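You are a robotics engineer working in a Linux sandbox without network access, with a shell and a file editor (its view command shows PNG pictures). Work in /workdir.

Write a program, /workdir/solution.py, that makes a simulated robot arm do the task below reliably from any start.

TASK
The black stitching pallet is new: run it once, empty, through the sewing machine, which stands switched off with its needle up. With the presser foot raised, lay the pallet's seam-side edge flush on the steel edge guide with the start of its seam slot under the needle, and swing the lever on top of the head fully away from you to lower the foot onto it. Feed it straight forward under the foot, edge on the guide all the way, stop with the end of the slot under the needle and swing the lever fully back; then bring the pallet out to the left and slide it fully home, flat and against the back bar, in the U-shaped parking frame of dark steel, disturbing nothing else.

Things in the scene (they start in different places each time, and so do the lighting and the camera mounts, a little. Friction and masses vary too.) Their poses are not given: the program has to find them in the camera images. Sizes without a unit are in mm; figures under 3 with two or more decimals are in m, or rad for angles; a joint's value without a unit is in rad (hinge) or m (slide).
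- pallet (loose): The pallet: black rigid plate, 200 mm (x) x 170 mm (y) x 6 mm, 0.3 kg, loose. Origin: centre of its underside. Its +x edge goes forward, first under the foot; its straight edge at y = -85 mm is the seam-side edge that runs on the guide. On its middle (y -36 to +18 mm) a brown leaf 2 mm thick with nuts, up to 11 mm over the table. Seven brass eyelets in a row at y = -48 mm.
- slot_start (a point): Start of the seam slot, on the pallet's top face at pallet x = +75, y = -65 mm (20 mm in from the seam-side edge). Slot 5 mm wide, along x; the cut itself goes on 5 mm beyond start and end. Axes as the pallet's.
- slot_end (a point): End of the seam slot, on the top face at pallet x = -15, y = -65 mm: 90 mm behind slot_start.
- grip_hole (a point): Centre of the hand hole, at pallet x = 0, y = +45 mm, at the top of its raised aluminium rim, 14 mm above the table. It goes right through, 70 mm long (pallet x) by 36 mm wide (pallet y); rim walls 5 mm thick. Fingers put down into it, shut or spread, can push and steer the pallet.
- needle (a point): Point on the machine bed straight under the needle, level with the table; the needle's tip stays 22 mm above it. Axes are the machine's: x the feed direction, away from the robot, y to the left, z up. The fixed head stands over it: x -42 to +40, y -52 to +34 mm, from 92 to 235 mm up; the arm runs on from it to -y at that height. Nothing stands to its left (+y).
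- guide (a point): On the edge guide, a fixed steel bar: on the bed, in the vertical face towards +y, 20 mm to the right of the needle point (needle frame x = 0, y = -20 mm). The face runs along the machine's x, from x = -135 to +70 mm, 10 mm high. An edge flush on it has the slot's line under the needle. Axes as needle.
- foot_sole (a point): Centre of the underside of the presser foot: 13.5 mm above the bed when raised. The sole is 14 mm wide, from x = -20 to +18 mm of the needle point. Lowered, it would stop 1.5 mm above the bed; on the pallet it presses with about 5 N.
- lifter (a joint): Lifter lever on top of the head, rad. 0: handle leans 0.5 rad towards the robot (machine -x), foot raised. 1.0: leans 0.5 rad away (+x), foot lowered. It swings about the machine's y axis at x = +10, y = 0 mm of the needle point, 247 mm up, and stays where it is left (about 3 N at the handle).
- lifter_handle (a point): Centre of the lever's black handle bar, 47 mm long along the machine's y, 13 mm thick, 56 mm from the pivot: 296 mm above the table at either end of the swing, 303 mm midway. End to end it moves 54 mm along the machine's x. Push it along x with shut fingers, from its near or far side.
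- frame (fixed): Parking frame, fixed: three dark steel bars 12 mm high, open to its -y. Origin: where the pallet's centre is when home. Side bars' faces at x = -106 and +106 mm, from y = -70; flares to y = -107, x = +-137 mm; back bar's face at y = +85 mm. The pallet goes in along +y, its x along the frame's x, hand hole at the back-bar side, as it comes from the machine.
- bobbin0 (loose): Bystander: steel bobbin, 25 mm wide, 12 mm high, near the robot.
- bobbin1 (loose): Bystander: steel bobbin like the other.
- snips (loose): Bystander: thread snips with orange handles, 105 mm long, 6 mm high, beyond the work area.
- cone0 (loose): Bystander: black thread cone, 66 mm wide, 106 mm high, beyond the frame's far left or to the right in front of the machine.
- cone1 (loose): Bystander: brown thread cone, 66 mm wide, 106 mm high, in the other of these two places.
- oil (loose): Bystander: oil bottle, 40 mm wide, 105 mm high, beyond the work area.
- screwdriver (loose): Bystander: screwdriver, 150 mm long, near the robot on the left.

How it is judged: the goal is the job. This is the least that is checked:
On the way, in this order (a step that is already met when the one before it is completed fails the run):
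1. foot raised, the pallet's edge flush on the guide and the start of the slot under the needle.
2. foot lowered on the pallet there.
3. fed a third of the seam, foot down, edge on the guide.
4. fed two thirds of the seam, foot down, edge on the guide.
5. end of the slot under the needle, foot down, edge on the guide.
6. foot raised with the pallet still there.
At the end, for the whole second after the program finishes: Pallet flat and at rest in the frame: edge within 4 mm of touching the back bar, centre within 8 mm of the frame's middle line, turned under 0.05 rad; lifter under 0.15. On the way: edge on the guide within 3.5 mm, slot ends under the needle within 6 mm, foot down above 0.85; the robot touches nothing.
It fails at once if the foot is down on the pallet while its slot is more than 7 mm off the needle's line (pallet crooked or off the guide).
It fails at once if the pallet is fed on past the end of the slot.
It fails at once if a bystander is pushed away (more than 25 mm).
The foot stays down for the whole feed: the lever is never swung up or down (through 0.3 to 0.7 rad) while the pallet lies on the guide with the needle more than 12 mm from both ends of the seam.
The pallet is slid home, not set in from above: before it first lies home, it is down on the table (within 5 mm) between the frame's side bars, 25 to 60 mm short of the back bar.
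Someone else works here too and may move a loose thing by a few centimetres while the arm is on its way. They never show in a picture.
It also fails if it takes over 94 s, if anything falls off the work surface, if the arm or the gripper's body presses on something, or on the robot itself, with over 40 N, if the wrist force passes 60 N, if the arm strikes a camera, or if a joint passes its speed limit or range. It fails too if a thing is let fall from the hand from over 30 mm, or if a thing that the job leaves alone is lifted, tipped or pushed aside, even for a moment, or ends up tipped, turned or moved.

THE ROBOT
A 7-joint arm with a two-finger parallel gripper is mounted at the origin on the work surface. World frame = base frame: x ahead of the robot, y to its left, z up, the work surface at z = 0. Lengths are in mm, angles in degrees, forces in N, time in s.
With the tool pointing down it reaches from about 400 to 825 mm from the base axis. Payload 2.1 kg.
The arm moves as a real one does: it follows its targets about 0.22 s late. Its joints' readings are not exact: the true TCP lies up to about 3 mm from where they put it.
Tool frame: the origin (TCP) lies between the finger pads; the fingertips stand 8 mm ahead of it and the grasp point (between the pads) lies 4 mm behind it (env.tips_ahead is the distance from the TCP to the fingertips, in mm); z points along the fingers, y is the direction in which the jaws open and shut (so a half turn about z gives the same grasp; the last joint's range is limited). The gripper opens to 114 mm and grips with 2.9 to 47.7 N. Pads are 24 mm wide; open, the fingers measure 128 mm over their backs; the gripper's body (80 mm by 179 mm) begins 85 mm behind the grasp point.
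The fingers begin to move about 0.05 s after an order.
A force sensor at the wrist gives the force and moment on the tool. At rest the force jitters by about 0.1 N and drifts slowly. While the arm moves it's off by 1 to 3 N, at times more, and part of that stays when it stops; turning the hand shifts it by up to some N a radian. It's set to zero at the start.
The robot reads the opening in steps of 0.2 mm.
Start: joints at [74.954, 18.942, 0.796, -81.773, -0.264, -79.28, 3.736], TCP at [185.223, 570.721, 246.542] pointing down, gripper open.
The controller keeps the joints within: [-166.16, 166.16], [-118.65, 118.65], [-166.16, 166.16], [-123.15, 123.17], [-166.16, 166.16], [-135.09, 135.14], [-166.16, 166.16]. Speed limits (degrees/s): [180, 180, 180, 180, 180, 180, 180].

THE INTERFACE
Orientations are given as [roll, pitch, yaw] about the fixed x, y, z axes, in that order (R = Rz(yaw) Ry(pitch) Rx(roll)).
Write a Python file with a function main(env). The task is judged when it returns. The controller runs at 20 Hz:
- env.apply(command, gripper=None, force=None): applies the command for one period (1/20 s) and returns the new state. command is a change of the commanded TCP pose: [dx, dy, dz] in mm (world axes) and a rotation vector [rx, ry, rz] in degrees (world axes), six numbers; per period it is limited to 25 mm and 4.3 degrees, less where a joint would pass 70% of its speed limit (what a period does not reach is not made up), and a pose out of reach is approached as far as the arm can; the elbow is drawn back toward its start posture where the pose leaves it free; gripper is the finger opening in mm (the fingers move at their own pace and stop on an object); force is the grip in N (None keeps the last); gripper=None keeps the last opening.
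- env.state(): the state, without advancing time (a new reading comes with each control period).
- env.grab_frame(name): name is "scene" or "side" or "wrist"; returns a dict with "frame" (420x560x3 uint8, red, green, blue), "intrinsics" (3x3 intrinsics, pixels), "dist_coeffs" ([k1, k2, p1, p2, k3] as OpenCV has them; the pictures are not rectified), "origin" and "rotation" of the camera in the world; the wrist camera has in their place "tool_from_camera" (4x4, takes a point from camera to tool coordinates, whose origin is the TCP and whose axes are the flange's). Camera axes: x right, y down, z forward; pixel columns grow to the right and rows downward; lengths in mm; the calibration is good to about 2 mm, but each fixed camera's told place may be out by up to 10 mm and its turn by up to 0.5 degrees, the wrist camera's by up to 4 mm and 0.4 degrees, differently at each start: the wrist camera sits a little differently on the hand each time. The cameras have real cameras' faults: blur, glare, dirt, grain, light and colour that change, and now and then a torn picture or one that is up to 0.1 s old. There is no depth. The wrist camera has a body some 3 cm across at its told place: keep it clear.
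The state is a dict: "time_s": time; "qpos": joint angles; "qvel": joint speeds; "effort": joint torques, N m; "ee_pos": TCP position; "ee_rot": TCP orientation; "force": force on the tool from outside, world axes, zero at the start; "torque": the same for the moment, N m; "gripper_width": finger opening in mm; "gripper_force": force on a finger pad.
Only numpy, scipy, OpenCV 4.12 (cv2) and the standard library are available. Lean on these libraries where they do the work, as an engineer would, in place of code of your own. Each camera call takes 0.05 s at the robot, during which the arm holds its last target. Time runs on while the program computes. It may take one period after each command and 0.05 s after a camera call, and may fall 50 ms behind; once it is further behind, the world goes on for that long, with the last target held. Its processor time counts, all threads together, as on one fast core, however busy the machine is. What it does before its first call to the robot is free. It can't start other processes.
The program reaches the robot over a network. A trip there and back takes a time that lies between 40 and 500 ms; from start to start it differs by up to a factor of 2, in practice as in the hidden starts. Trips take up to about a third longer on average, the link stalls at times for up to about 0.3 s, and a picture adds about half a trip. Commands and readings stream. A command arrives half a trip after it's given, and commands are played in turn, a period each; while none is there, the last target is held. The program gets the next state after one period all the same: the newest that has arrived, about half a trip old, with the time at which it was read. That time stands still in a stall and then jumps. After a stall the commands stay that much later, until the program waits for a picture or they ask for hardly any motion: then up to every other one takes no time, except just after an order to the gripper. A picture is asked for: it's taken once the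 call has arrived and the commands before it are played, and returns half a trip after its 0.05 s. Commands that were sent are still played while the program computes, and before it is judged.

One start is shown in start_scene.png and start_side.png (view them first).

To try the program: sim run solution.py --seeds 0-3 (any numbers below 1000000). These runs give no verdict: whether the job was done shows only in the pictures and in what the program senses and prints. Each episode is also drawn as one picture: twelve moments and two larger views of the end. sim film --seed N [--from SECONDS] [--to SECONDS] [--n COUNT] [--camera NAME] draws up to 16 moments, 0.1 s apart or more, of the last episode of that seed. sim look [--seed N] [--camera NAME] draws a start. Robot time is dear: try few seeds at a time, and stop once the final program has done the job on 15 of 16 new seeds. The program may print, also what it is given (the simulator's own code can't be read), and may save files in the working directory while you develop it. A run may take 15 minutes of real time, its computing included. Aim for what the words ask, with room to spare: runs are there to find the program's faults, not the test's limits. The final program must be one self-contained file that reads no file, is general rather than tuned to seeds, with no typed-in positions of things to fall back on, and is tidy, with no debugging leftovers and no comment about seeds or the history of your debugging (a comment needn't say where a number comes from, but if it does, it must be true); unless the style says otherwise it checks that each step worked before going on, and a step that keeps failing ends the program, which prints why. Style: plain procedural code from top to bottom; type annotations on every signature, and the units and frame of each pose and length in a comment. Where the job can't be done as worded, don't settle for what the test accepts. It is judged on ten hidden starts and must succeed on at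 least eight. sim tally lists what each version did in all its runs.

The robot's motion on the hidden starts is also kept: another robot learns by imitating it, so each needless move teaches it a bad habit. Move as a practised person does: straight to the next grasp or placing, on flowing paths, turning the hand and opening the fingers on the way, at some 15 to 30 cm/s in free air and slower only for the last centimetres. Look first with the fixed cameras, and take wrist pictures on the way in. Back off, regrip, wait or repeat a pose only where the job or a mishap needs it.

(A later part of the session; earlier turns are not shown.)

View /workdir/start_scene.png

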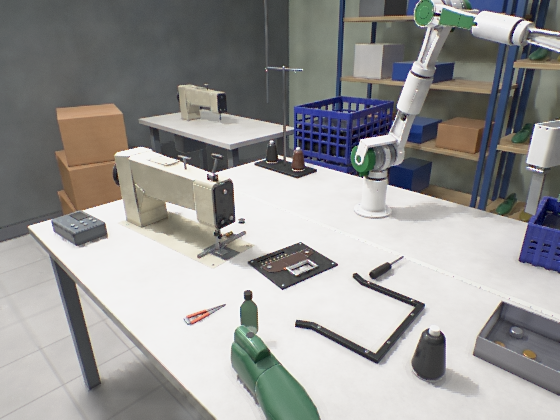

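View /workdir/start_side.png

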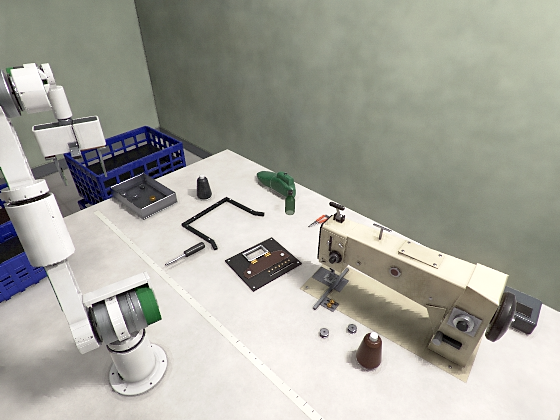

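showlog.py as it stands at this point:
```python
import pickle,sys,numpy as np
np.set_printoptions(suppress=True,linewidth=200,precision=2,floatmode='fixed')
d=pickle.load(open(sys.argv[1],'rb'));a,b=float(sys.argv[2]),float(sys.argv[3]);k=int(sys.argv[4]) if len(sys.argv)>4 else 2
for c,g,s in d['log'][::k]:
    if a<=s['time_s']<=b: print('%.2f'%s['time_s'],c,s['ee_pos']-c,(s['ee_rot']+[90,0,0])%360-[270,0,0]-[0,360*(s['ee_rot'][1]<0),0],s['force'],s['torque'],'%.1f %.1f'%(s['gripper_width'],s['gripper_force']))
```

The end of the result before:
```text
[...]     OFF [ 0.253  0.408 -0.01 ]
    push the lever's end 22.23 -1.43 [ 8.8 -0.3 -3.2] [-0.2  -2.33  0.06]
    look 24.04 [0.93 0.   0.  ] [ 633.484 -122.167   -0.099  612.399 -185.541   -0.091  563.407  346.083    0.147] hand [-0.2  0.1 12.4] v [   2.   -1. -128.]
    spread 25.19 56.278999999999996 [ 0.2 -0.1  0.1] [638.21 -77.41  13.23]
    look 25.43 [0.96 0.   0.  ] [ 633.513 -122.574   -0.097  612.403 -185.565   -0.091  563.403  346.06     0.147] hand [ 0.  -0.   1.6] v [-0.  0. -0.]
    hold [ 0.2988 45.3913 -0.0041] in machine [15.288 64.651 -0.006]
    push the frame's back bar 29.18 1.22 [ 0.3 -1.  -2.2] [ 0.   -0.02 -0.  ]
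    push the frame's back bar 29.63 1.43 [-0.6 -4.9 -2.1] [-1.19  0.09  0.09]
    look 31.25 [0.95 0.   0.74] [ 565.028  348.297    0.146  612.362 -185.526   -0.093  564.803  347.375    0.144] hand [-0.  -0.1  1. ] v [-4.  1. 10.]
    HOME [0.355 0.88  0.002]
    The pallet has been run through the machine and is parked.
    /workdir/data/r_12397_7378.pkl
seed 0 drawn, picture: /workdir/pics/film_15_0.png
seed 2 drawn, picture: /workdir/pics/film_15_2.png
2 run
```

View /workdir/pics/film_15_0.png

```bash
cd /workdir; python3 showlog.py data/r_12217_7284.pkl 7.2 9.5; echo; python3 showlog.py data/r_12217_7284.pkl 11.3 12.8; echo;python3 showlog.py data/r_12217_7284.pkl 17.4 18.6;echo; python3 showlog.py data/r_12217_7284.pkl 24.2 32
```

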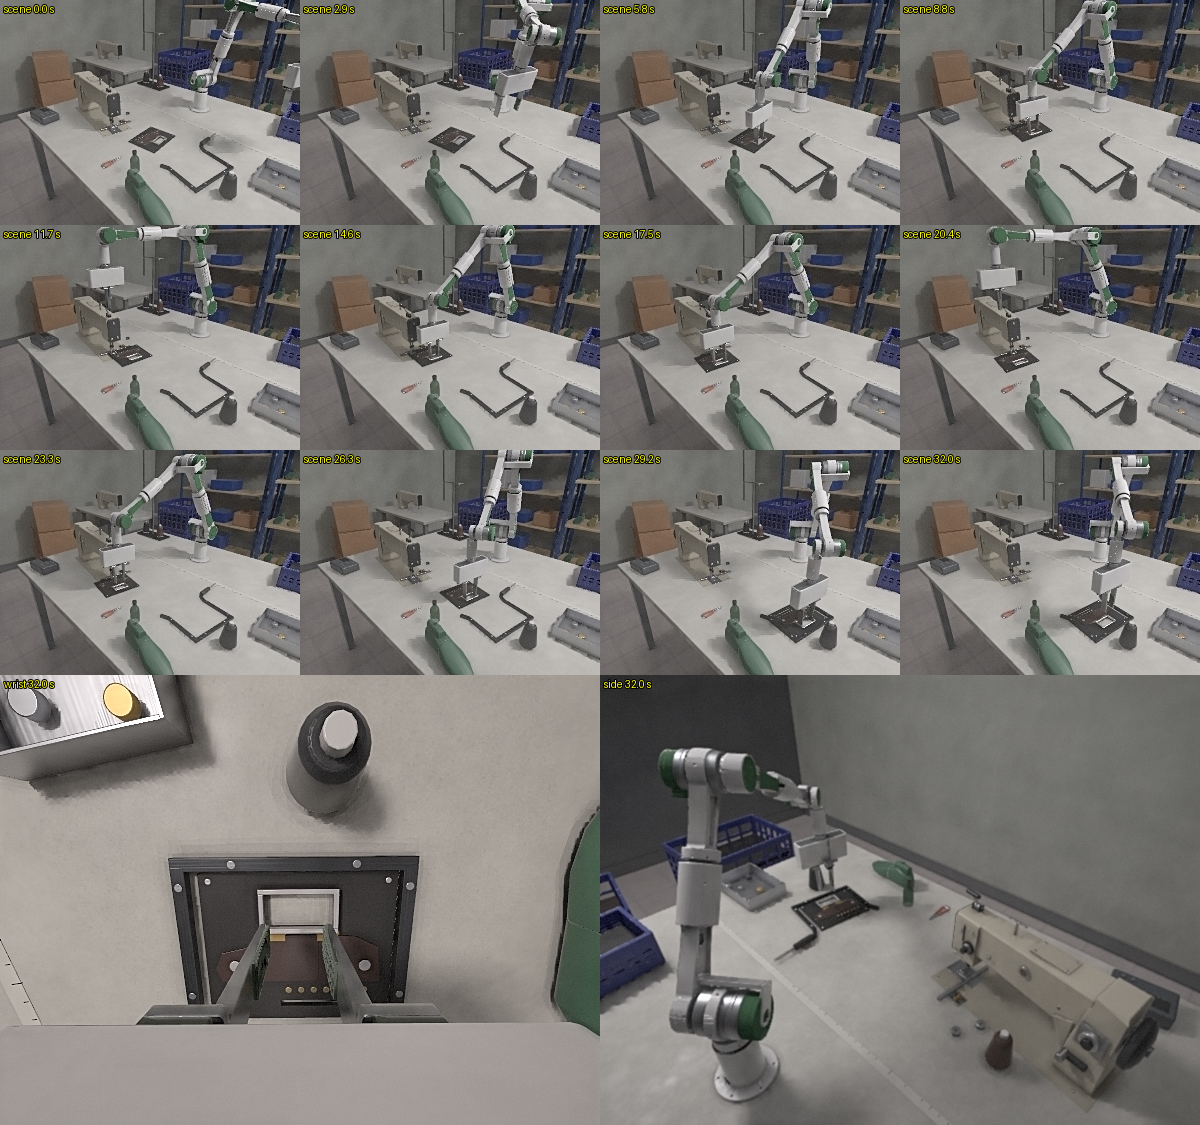

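```text
7.20 [555.35 -15.84  13.86] [-11.09  32.86  -0.63] [-0.01  0.02 86.96] [-1.03  1.13 -1.10] [ 0.20  0.00 -0.00] 56.3 25.0
7.30 [558.38 -30.54  13.86] [-9.46 34.12 -0.64] [-0.01  0.03 85.00] [-0.66  0.55 -2.14] [0.13 0.01 0.00] 56.3 24.9
7.40 [557.08 -44.04  13.86] [-3.86 33.88 -0.62] [-0.02  0.02 83.09] [-0.48  0.79 -1.49] [ 0.10  0.02 -0.01] 56.3 24.9
7.50 [555.48 -53.93  13.86] [ 0.53 29.68 -0.50] [-0.02  0.02 81.38] [-0.44  0.61 -2.09] [ 0.11  0.03 -0.00] 56.3 24.9
7.60 [554.47 -60.12  13.86] [ 2.02 22.29 -0.36] [-0.02  0.02 80.66] [-0.16  0.39 -2.94] [ 0.09  0.02 -0.01] 56.3 24.9
7.70 [553.82 -64.16  13.86] [ 1.83 13.93 -0.25] [-0.02  0.03 80.23] [-0.33  0.28 -3.14] [ 0.09 -0.01 -0.01] 56.3 24.9
7.80 [553.16 -68.19  13.86] [ 1.69 10.30 -0.26] [-0.01  0.02 80.52] [-0.09  0.84 -2.55] [ 0.10 -0.04  0.01] 56.3 24.9
7.90 [552.52 -72.15  13.86] [ 1.83  8.61 -0.34] [-0.00  0.06 80.43] [-0.46  0.57 -2.37] [ 0.07 -0.04  0.00] 56.3 24.9
8.00 [552.23 -73.94  13.86] [ 1.94  6.96 -0.55] [ 0.01  0.03 80.47] [-0.66  0.39 -2.32] [ 0.08 -0.07  0.02] 56.3 24.9
8.10 [552.23 -73.94  13.86] [ 1.77  4.89 -0.59] [ 0.03 -0.04 80.61] [-0.33  2.21 -1.86] [ 0.38 -0.07  0.09] 56.3 24.9
8.20 [552.23 -73.94  13.86] [ 1.27  4.57 -0.45] [ 0.09 -0.08 80.82] [-0.72  2.38 -1.90] [ 0.45 -0.07  0.16] 56.3 24.9
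8.42 [553.11 -69.63  13.60] [-0.04 -0.03  0.05] [ 0.05 -0.18 80.96] [-0.34  4.39 -1.76] [ 0.90 -0.14  0.34] 56.3 24.9
8.52 [553.11 -69.63  13.60] [-0.06 -0.05  0.09] [ 0.03 -0.17 80.95] [-0.37  4.84 -1.97] [ 1.02 -0.15  0.39] 56.3 24.9
8.62 [553.11 -69.63  13.60] [0.07 0.04 0.03] [ 0.00 -0.08 80.91] [-0.29  3.80 -2.09] [ 0.87 -0.11  0.34] 56.3 24.9
8.72 [553.11 -69.63  13.60] [-0.40 -2.54  0.50] [ 0.02  0.18 80.47] [-0.23 -0.07  0.73] [0.01 0.02 0.00] 52.6 0.0
8.82 [553.13 -69.63  18.48] [ 0.33 -2.80 -4.05] [-0.12  0.13 80.54] [-0.41  1.56 -0.69] [ 0.11  0.01 -0.00] 40.7 0.0
8.92 [553.22 -69.66  29.49] [  0.81  -3.26 -14.49] [-0.24  0.13 80.55] [0.72 0.46 0.27] [ 0.07 -0.13  0.01] 27.6 0.2
9.02 [553.59 -69.75  46.87] [ -1.73  -2.88 -28.83] [ 0.03  0.14 80.57] [-0.13 -0.11  0.01] [-0.00 -0.02  0.00] 14.0 0.0
9.12 [554.52 -70.00  70.59] [ -6.20  -1.87 -44.55] [ 0.59  0.13 80.59] [-0.86 -0.31 -0.29] [0.02 0.03 0.00] 2.5 0.0
9.22 [556.23 -70.45  98.17] [ -5.68  -1.39 -57.13] [ 0.36  0.08 80.60] [-0.82 -0.71 -1.03] [ 0.01  0.03 -0.00] 0.5 0.0
9.32 [558.63 -71.07 125.74] [ -5.13  -0.88 -64.15] [ 0.05  0.05 80.62] [-0.24  0.17 -0.73] [0.01 0.02 0.00] 0.5 0.0
9.42 [561.72 -71.88 153.24] [ -6.27  -0.35 -67.18] [ 0.01  0.04 80.63] [-0.39 -0.08  0.40] [-0.00  0.02  0.00] 0.5 0.0

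11.33 [ 613.46 -171.80  295.00] [-26.87   4.50   0.30] [ 0.55 -0.01 80.36] [-6.72  1.42  2.85] [0.28 1.10 0.01] 0.5 2.7
11.43 [ 623.29 -173.40  295.00] [-25.36   3.71   0.42] [ 0.19  0.03 80.37] [-3.64  0.48  1.12] [ 0.13  0.70 -0.00] 0.5 1.8
11.53 [ 632.74 -174.95  295.00] [-24.32   3.65   0.23] [ 0.08  0.02 80.48] [-3.42  0.29  1.59] [ 0.10  0.59 -0.01] 0.5 1.5
11.63 [ 638.96 -175.96  295.00] [-20.76   3.15   0.02] [ 0.09  0.02 80.54] [-3.87  0.12  1.97] [ 0.08  0.66 -0.00] 0.5 1.6
11.73 [ 641.40 -176.36  295.00] [-14.73   2.20  -1.13] [ 0.23  0.00 80.58] [-3.29 -0.12 -1.27] [ 0.07  0.78 -0.00] 0.5 1.8
11.83 [ 641.40 -176.36  295.00] [-8.41  1.27 -2.21] [ 0.36 -0.03 80.60] [-4.80  0.37 -2.43] [ 0.11  0.91 -0.01] 0.5 2.1
11.93 [ 641.40 -176.36  295.00] [-6.43  0.99 -2.12] [ 0.66 -0.05 80.59] [-8.19  1.58 -1.63] [ 0.34  1.73 -0.02] 0.5 4.1
12.03 [ 640.60 -175.46  295.00] [-5.57  0.08 -2.11] [ 0.91 -0.07 80.57] [-10.71   2.16  -1.32] [ 0.47  2.20 -0.02] 0.5 5.3
12.13 [ 635.99 -170.22  294.94] [-0.95 -5.17 -2.05] [ 0.99 -0.07 80.55] [-11.56   2.49  -1.23] [ 0.51  2.34 -0.02] 0.5 5.7
12.23 [ 627.36 -160.21  294.68] [  7.70 -15.16  -1.79] [ 0.99 -0.02 80.46] [-11.34   2.51  -0.25] [ 0.49  2.34 -0.02] 0.5 5.8
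12.33 [ 614.77 -145.38  294.10] [ 20.17 -29.86  -1.20] [ 0.41  0.16 80.23] [-4.88  0.14 -1.64] [-0.03  1.00 -0.02] 0.5 2.3
12.43 [ 598.37 -125.82  293.14] [ 36.30 -44.02   1.33] [-0.79  0.23 80.15] [ 1.38 -0.91  0.56] [-0.11 -0.18  0.00] 0.5 0.0
12.53 [ 580.96 -104.89  290.53] [ 44.76 -46.78   3.71] [-0.77  0.03 80.72] [0.36 1.03 0.27] [-0.04 -0.06 -0.00] 0.5 0.0
12.63 [566.71 -87.74 275.29] [ 45.71 -44.81  18.65] [-0.78 -0.02 81.04] [-0.78  0.61  0.76] [ 0.01  0.01 -0.00] 0.5 0.0
12.73 [558.45 -77.80 251.24] [ 38.72 -35.40  39.60] [-0.81 -0.04 81.18] [-0.73 -0.38  0.94] [ 0.01  0.02 -0.01] 0.5 0.0

17.48 [651.68 -91.87  13.89] [-10.65   8.29  -0.55] [ 1.41 -0.40 80.77] [-11.20   7.17  11.85] [ 1.46  1.88 -0.55] 56.3 25.2
17.58 [651.68 -91.87  13.89] [-9.93  8.16 -0.55] [ 1.41 -0.40 80.77] [-11.39   7.17  11.97] [ 1.47  1.88 -0.55] 56.3 25.2
17.68 [645.07 -86.43  13.52] [-3.00  2.66 -0.18] [ 1.41 -0.40 80.77] [-11.67   7.27  12.02] [ 1.45  1.89 -0.55] 56.3 25.2
17.78 [641.76 -83.71  13.33] [ 0.30 -0.06 -0.01] [ 1.40 -0.38 80.75] [-10.86   7.06  13.59] [ 1.48  1.88 -0.44] 56.3 25.2
17.88 [641.76 -83.71  13.33] [ 0.25 -0.08 -0.11] [ 0.99 -0.17 80.87] [-4.39  3.14 10.10] [ 0.80  1.56 -0.18] 56.3 25.2
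17.98 [641.76 -83.71  13.33] [ 0.24 -0.06 -0.34] [ 0.60 -0.07 80.87] [-2.37  1.81  6.28] [ 0.43  0.74 -0.02] 56.1 12.2
18.08 [641.76 -83.71  15.10] [ 1.56 -1.44 -4.15] [ 0.06  0.01 80.73] [ 0.36  0.15 -0.06] [-0.01 -0.03  0.00] 47.1 0.0
18.18 [641.81 -83.72  22.99] [ -0.64  -1.99 -12.09] [ 0.26  0.03 80.57] [-0.53 -0.14 -0.62] [ 0.01  0.02 -0.01] 34.2 0.0
18.28 [642.10 -83.79  37.34] [ -1.79  -2.07 -23.86] [ 0.29  0.03 80.48] [ 0.09  0.35 -0.65] [ 0.09  0.00 -0.01] 20.7 0.2
18.38 [642.96 -84.00  58.07] [ -3.34  -1.46 -38.72] [ 0.24  0.04 80.52] [0.25 0.42 0.03] [ 0.01  0.01 -0.00] 7.2 0.0
18.48 [644.84 -84.46  84.66] [ -5.86  -0.73 -52.93] [ 0.40  0.07 80.54] [-0.54 -0.31 -1.16] [ 0.02  0.02 -0.00] 0.8 0.0
18.58 [647.73 -85.16 112.32] [ -7.54  -0.25 -61.93] [ 0.37  0.10 80.54] [-0.82  0.54 -0.15] [ 0.00  0.01 -0.01] 0.5 0.0

24.33 [640.30 -81.59  13.93] [ 1.53 -1.56 -0.59] [-0.07  0.00 80.32] [ 0.86 -0.19  0.17] [-0.03 -0.12 -0.00] 56.3 25.0
24.43 [635.13 -75.66  13.93] [ 6.62 -7.48 -0.61] [-0.06 -0.01 80.35] [ 0.95 -0.16  0.03] [-0.04 -0.18  0.00] 56.3 25.0
24.53 [626.17 -64.58  13.93] [ 15.22 -18.48  -0.65] [-0.11  0.01 80.45] [ 2.95 -0.60  4.43] [-0.01 -0.27  0.01] 56.3 25.1
24.63 [616.15 -51.03  13.93] [ 20.57 -30.40  -0.63] [-0.09  0.44 80.66] [ 2.21 -2.10  3.34] [-0.34 -0.32  0.13] 56.3 25.1
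24.73 [606.68 -37.09  13.93] [ 21.90 -36.45  -0.61] [-0.02  0.38 80.26] [ 0.15 -1.92  2.56] [-0.28 -0.49  0.05] 56.3 25.0
24.83 [597.69 -22.83  13.93] [ 21.86 -38.28  -0.58] [ 0.01  0.30 79.75] [ 0.82 -1.09  1.02] [-0.29 -0.62 -0.00] 56.3 25.0
24.93 [589.12  -8.32  13.93] [ 21.60 -36.77  -0.53] [ 0.04  0.15 80.05] [ 0.39 -0.87  1.03] [-0.35 -0.62 -0.08] 56.3 25.0
25.03 [580.93   6.42  13.93] [ 21.26 -34.19  -0.48] [ 0.06 -0.01 80.47] [ 0.72 -1.38  0.25] [-0.39 -0.60 -0.10] 56.3 25.0
25.13 [573.07  21.33  13.93] [ 20.46 -33.55  -0.42] [ 0.06 -0.06 80.70] [ 0.45 -1.20  0.64] [-0.31 -0.57 -0.06] 56.3 25.0
25.23 [565.51  36.39  13.93] [ 19.38 -35.02  -0.38] [ 0.08 -0.02 80.71] [ 1.11 -2.34  0.84] [-0.32 -0.52 -0.05] 56.3 25.0
25.33 [558.23  51.59  13.93] [ 18.52 -36.03  -0.34] [ 0.08 -0.01 80.72] [-0.37 -1.39  0.08] [-0.30 -0.47 -0.06] 56.3 25.0
25.43 [551.23  66.93  13.93] [ 17.77 -36.72  -0.32] [ 0.08 -0.00 80.74] [-0.13 -0.68 -0.17] [-0.27 -0.44 -0.06] 56.3 25.0
25.53 [544.68  82.46  13.93] [ 16.90 -37.32  -0.30] [ 0.08  0.00 80.78] [ 0.34 -1.52 -0.45] [-0.27 -0.41 -0.06] 56.3 25.0
25.63 [538.66  98.20  13.93] [ 15.82 -38.02  -0.27] [ 0.07  0.01 80.80] [-0.15 -1.21 -0.49] [-0.25 -0.38 -0.05] 56.3 25.0
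25.73 [533.27 114.17  13.93] [ 14.50 -38.94  -0.26] [ 0.08  0.01 80.78] [-1.06 -0.31 -0.05] [-0.23 -0.34 -0.05] 56.3 25.0
25.83 [528.62 130.38  13.93] [ 12.90 -39.81  -0.22] [ 0.09 -0.04 80.69] [ 0.30 -1.05 -0.15] [-0.23 -0.33 -0.06] 56.3 25.0
25.93 [524.86 146.81  13.93] [ 11.00 -40.78  -0.21] [ 0.09 -0.02 80.69] [ 0.03 -1.18 -0.35] [-0.26 -0.32 -0.05] 56.3 25.0
26.03 [522.19 163.45  13.93] [  8.71 -41.48  -0.20] [ 0.10 -0.01 80.70] [-0.11 -1.47 -0.14] [-0.25 -0.32 -0.07] 56.3 25.0
26.13 [520.85 180.24  13.93] [  5.96 -42.15  -0.21] [ 0.09  0.00 80.73] [ 0.36 -1.19 -0.95] [-0.25 -0.34 -0.08] 56.3 25.0
26.23 [521.13 197.09  13.93] [  1.53 -43.16  -0.22] [ 0.08  0.04 80.81] [-0.10 -1.02 -0.97] [-0.23 -0.34 -0.06] 56.3 25.0
26.33 [523.23 213.81  13.93] [ -4.27 -42.18   0.11] [ 0.27 -0.18 80.55] [-0.13 -0.72 -0.73] [-0.17 -0.19 -0.08] 56.3 25.0
26.43 [525.80 230.47  13.93] [ -7.42 -42.14   0.20] [ 0.30 -0.09 80.72] [-0.36 -1.57 -1.76] [-0.20 -0.12 -0.05] 56.3 24.9
26.53 [528.36 247.13  13.93] [ -8.16 -42.06   0.16] [ 0.28 -0.01 80.84] [-0.30 -0.08 -2.41] [-0.13 -0.08 -0.06] 56.3 24.9
26.63 [530.92 263.79  13.93] [ -7.46 -41.49  -0.02] [ 0.17 -0.04 80.93] [-0.87  0.51 -1.93] [-0.10 -0.08 -0.04] 56.3 24.9
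26.73 [533.48 280.46  13.93] [ -6.43 -41.00  -0.15] [ 0.03 -0.09 80.99] [-0.62 -0.88 -2.31] [-0.10 -0.10 -0.03] 56.3 24.9
26.83 [536.05 297.12  13.93] [ -6.34 -41.05  -0.19] [ 0.03 -0.06 81.01] [-1.78 -0.26 -2.60] [-0.09 -0.07 -0.04] 56.3 24.9
26.92 [538.61 313.78  13.93] [ -6.66 -43.96  -0.21] [ 0.03 -0.04 81.02] [-0.46  0.23 -2.59] [-0.08 -0.07 -0.03] 56.3 24.9
26.92 [541.17 330.44  13.93] [ -9.23 -60.62  -0.21] [ 0.03 -0.04 81.02] [-0.46  0.23 -2.59] [-0.08 -0.07 -0.03] 56.3 24.9
27.13 [543.73 347.10  13.93] [ -7.27 -42.73  -0.13] [-0.02 -0.07 81.24] [ 0.24  0.23 -2.15] [-0.00 -0.12 -0.01] 56.3 24.9
27.23 [546.14 362.78  13.93] [ -9.73 -50.77  -0.16] [ 0.06 -0.06 81.28] [-0.64  0.45 -2.56] [-0.01 -0.05 -0.05] 56.3 24.9
27.33 [548.00 374.86  13.93] [-10.25 -60.91   0.04] [ 0.29  0.32 80.88] [-1.07 -0.70 -1.81] [-0.10  0.03 -0.05] 56.3 24.9
27.43 [549.26 383.07  13.93] [ -6.67 -60.35  -0.06] [ 0.02  0.30 80.61] [-0.18 -1.18 -2.80] [ 0.00 -0.05 -0.01] 56.3 24.9
27.53 [550.01 387.96  13.93] [ -5.30 -46.74  -0.09] [-0.05  0.00 81.30] [ 0.58 -0.75 -2.22] [-0.07 -0.09  0.00] 56.3 24.9
27.63 [550.63 391.98  13.93] [ -6.40 -30.44   0.01] [-0.00 -0.24 81.30] [-1.50  1.17 -1.32] [ 0.05  0.01 -0.00] 56.3 24.9
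27.73 [551.25 396.00  13.93] [ -5.13 -23.16  -0.03] [-0.02 -0.15 81.25] [-0.49 -0.01 -2.52] [-0.01 -0.06 -0.03] 56.3 24.9
27.83 [551.86 399.96  13.93] [ -3.98 -19.48  -0.13] [-0.01 -0.08 81.16] [-0.75  0.63 -2.45] [ 0.00 -0.06 -0.03] 56.3 24.9
27.93 [552.14 401.76  13.93] [ -2.96 -15.81  -0.14] [-0.01 -0.04 81.10] [-0.90 -0.55 -2.57] [-0.01 -0.05 -0.03] 56.3 24.9
28.03 [552.14 401.76  13.93] [ -1.99 -11.30  -0.12] [ 0.00 -0.02 81.06] [-0.25  0.12 -2.04] [-0.00 -0.04 -0.02] 56.3 24.9
28.13 [552.14 401.76  13.93] [-1.13 -7.50 -0.08] [ 0.01  0.02 81.20] [-0.31 -0.05 -2.41] [-0.06 -0.05  0.00] 56.3 24.9
28.23 [552.14 401.76  13.93] [-1.37 -6.94 -0.14] [ 0.26  0.34 81.44] [-2.36 -1.17 -1.25] [-0.21  0.08  0.16] 56.3 25.0
28.33 [552.59 404.69  13.93] [-1.36 -9.84 -0.27] [ 0.16  0.65 81.47] [-3.42 -3.85 -0.04] [-0.75  0.49  0.21] 56.3 25.0
28.43 [552.90 406.70  13.93] [ -1.25 -11.89  -0.40] [ 0.10  0.73 81.46] [-4.42 -4.47 -0.01] [-0.83  0.56  0.27] 56.3 25.0
28.53 [552.90 406.70  13.93] [ -0.86 -11.96  -0.46] [ 0.06  0.75 81.45] [-3.81 -4.34 -0.17] [-0.80  0.52  0.33] 56.3 25.0
28.63 [552.90 406.70  13.93] [ -0.77 -11.95  -0.45] [ 0.08  0.84 81.45] [-4.54 -4.85  0.15] [-0.91  0.59  0.35] 56.3 25.0
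28.73 [552.75 402.70  13.78] [ 0.36 -8.07 -0.34] [ 0.03  0.97 81.43] [-4.34 -5.33 -0.01] [-1.03  0.62  0.37] 56.3 25.0
28.83 [552.46 394.71  13.48] [ 0.70 -0.05 -0.07] [ 0.07  1.11 81.37] [-5.65 -6.34  1.29] [-1.27  0.70  0.35] 56.3 25.0
28.93 [552.46 394.71  13.48] [ 0.71 -0.03 -0.07] [ 0.09  1.18 81.34] [-6.10 -6.74  1.43] [-1.38  0.74  0.34] 56.3 25.0
29.03 [552.46 394.71  13.48] [ 0.72 -0.04 -0.07] [ 0.11  1.16 81.34] [-6.52 -6.46  1.68] [-1.31  0.73  0.37] 56.3 25.0
29.13 [552.46 394.71  13.48] [ 1.33 -0.18 -0.18] [ 0.06  0.98 81.36] [-5.61 -5.07  3.45] [-1.04  0.62  0.22] 56.3 25.0
29.23 [552.46 394.71  13.48] [ 1.71 -0.27 -0.21] [-0.00  0.62 81.38] [-3.55 -3.42  2.57] [-0.70  0.48  0.10] 56.3 25.0
29.33 [552.46 394.71  13.48] [ 3.60  5.43 -0.52] [-0.30 -0.44 80.87] [2.58 0.77 0.42] [ 0.06 -0.24 -0.01] 50.9 0.0
29.43 [552.46 394.71  17.08] [-1.31  6.57 -4.21] [ 0.07 -0.25 81.48] [-0.95  0.56  0.42] [0.04 0.05 0.00] 41.7 0.0
29.53 [552.46 394.71  26.58] [ -0.20   2.37 -13.60] [ 0.10 -0.10 81.29] [-0.67  0.92 -0.65] [ 0.01  0.02 -0.01] 40.2 0.0
29.63 [552.46 394.71  41.82] [  0.02   0.93 -28.58] [ 0.07 -0.04 81.26] [-0.74  0.41 -0.43] [ 0.02  0.03 -0.00] 40.1 0.0
29.73 [552.46 394.71  56.53] [  0.06   0.80 -42.46] [ 0.01 -0.05 81.32] [-0.45  0.37 -0.22] [ 0.01  0.02 -0.01] 40.1 0.0
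29.83 [552.46 394.71  67.68] [  0.38   0.52 -50.52] [-0.08 -0.14 81.31] [ 0.35  1.03 -0.37] [ 0.05 -0.05 -0.00] 40.1 0.0
29.93 [552.46 394.71  75.26] [ -2.49  -2.41 -50.60] [ 0.31  0.32 81.28] [-0.32  0.55 -0.61] [0.01 0.03 0.00] 40.1 0.0
30.03 [552.46 394.71  79.29] [ -0.87  -1.66 -41.47] [ 0.14  0.15 81.25] [-0.39 -0.41 -0.25] [ 0.00  0.01 -0.00] 40.1 0.0
30.13 [552.46 394.71  80.00] [  1.40  -0.01 -28.28] [-0.15 -0.17 81.25] [-0.71  0.43  0.78] [ 0.03 -0.01 -0.00] 40.1 0.0
30.15 [552.46 394.71  80.00] [  1.32  -0.07 -26.16] [-0.14 -0.15 81.24] [-0.96 -0.02  0.53] [ 0.01  0.02 -0.00] 40.1 0.0
30.15 [552.46 394.71  80.00] [  1.32  -0.07 -26.16] [-0.14 -0.15 81.24] [-0.96 -0.02  0.53] [ 0.01  0.02 -0.00] 40.1 0.0
30.43 [552.46 394.71  80.00] [ 0.50  0.02 -3.80] [-0.06 -0.07 81.29] [-0.21 -0.51  0.04] [0.00 0.01 0.00] 40.1 0.0
30.53 [552.46 394.71  80.00] [ 0.16  0.01 -1.70] [-0.02 -0.03 81.31] [-0.30 -0.03  0.35] [0.01 0.02 0.00] 40.1 0.0
```

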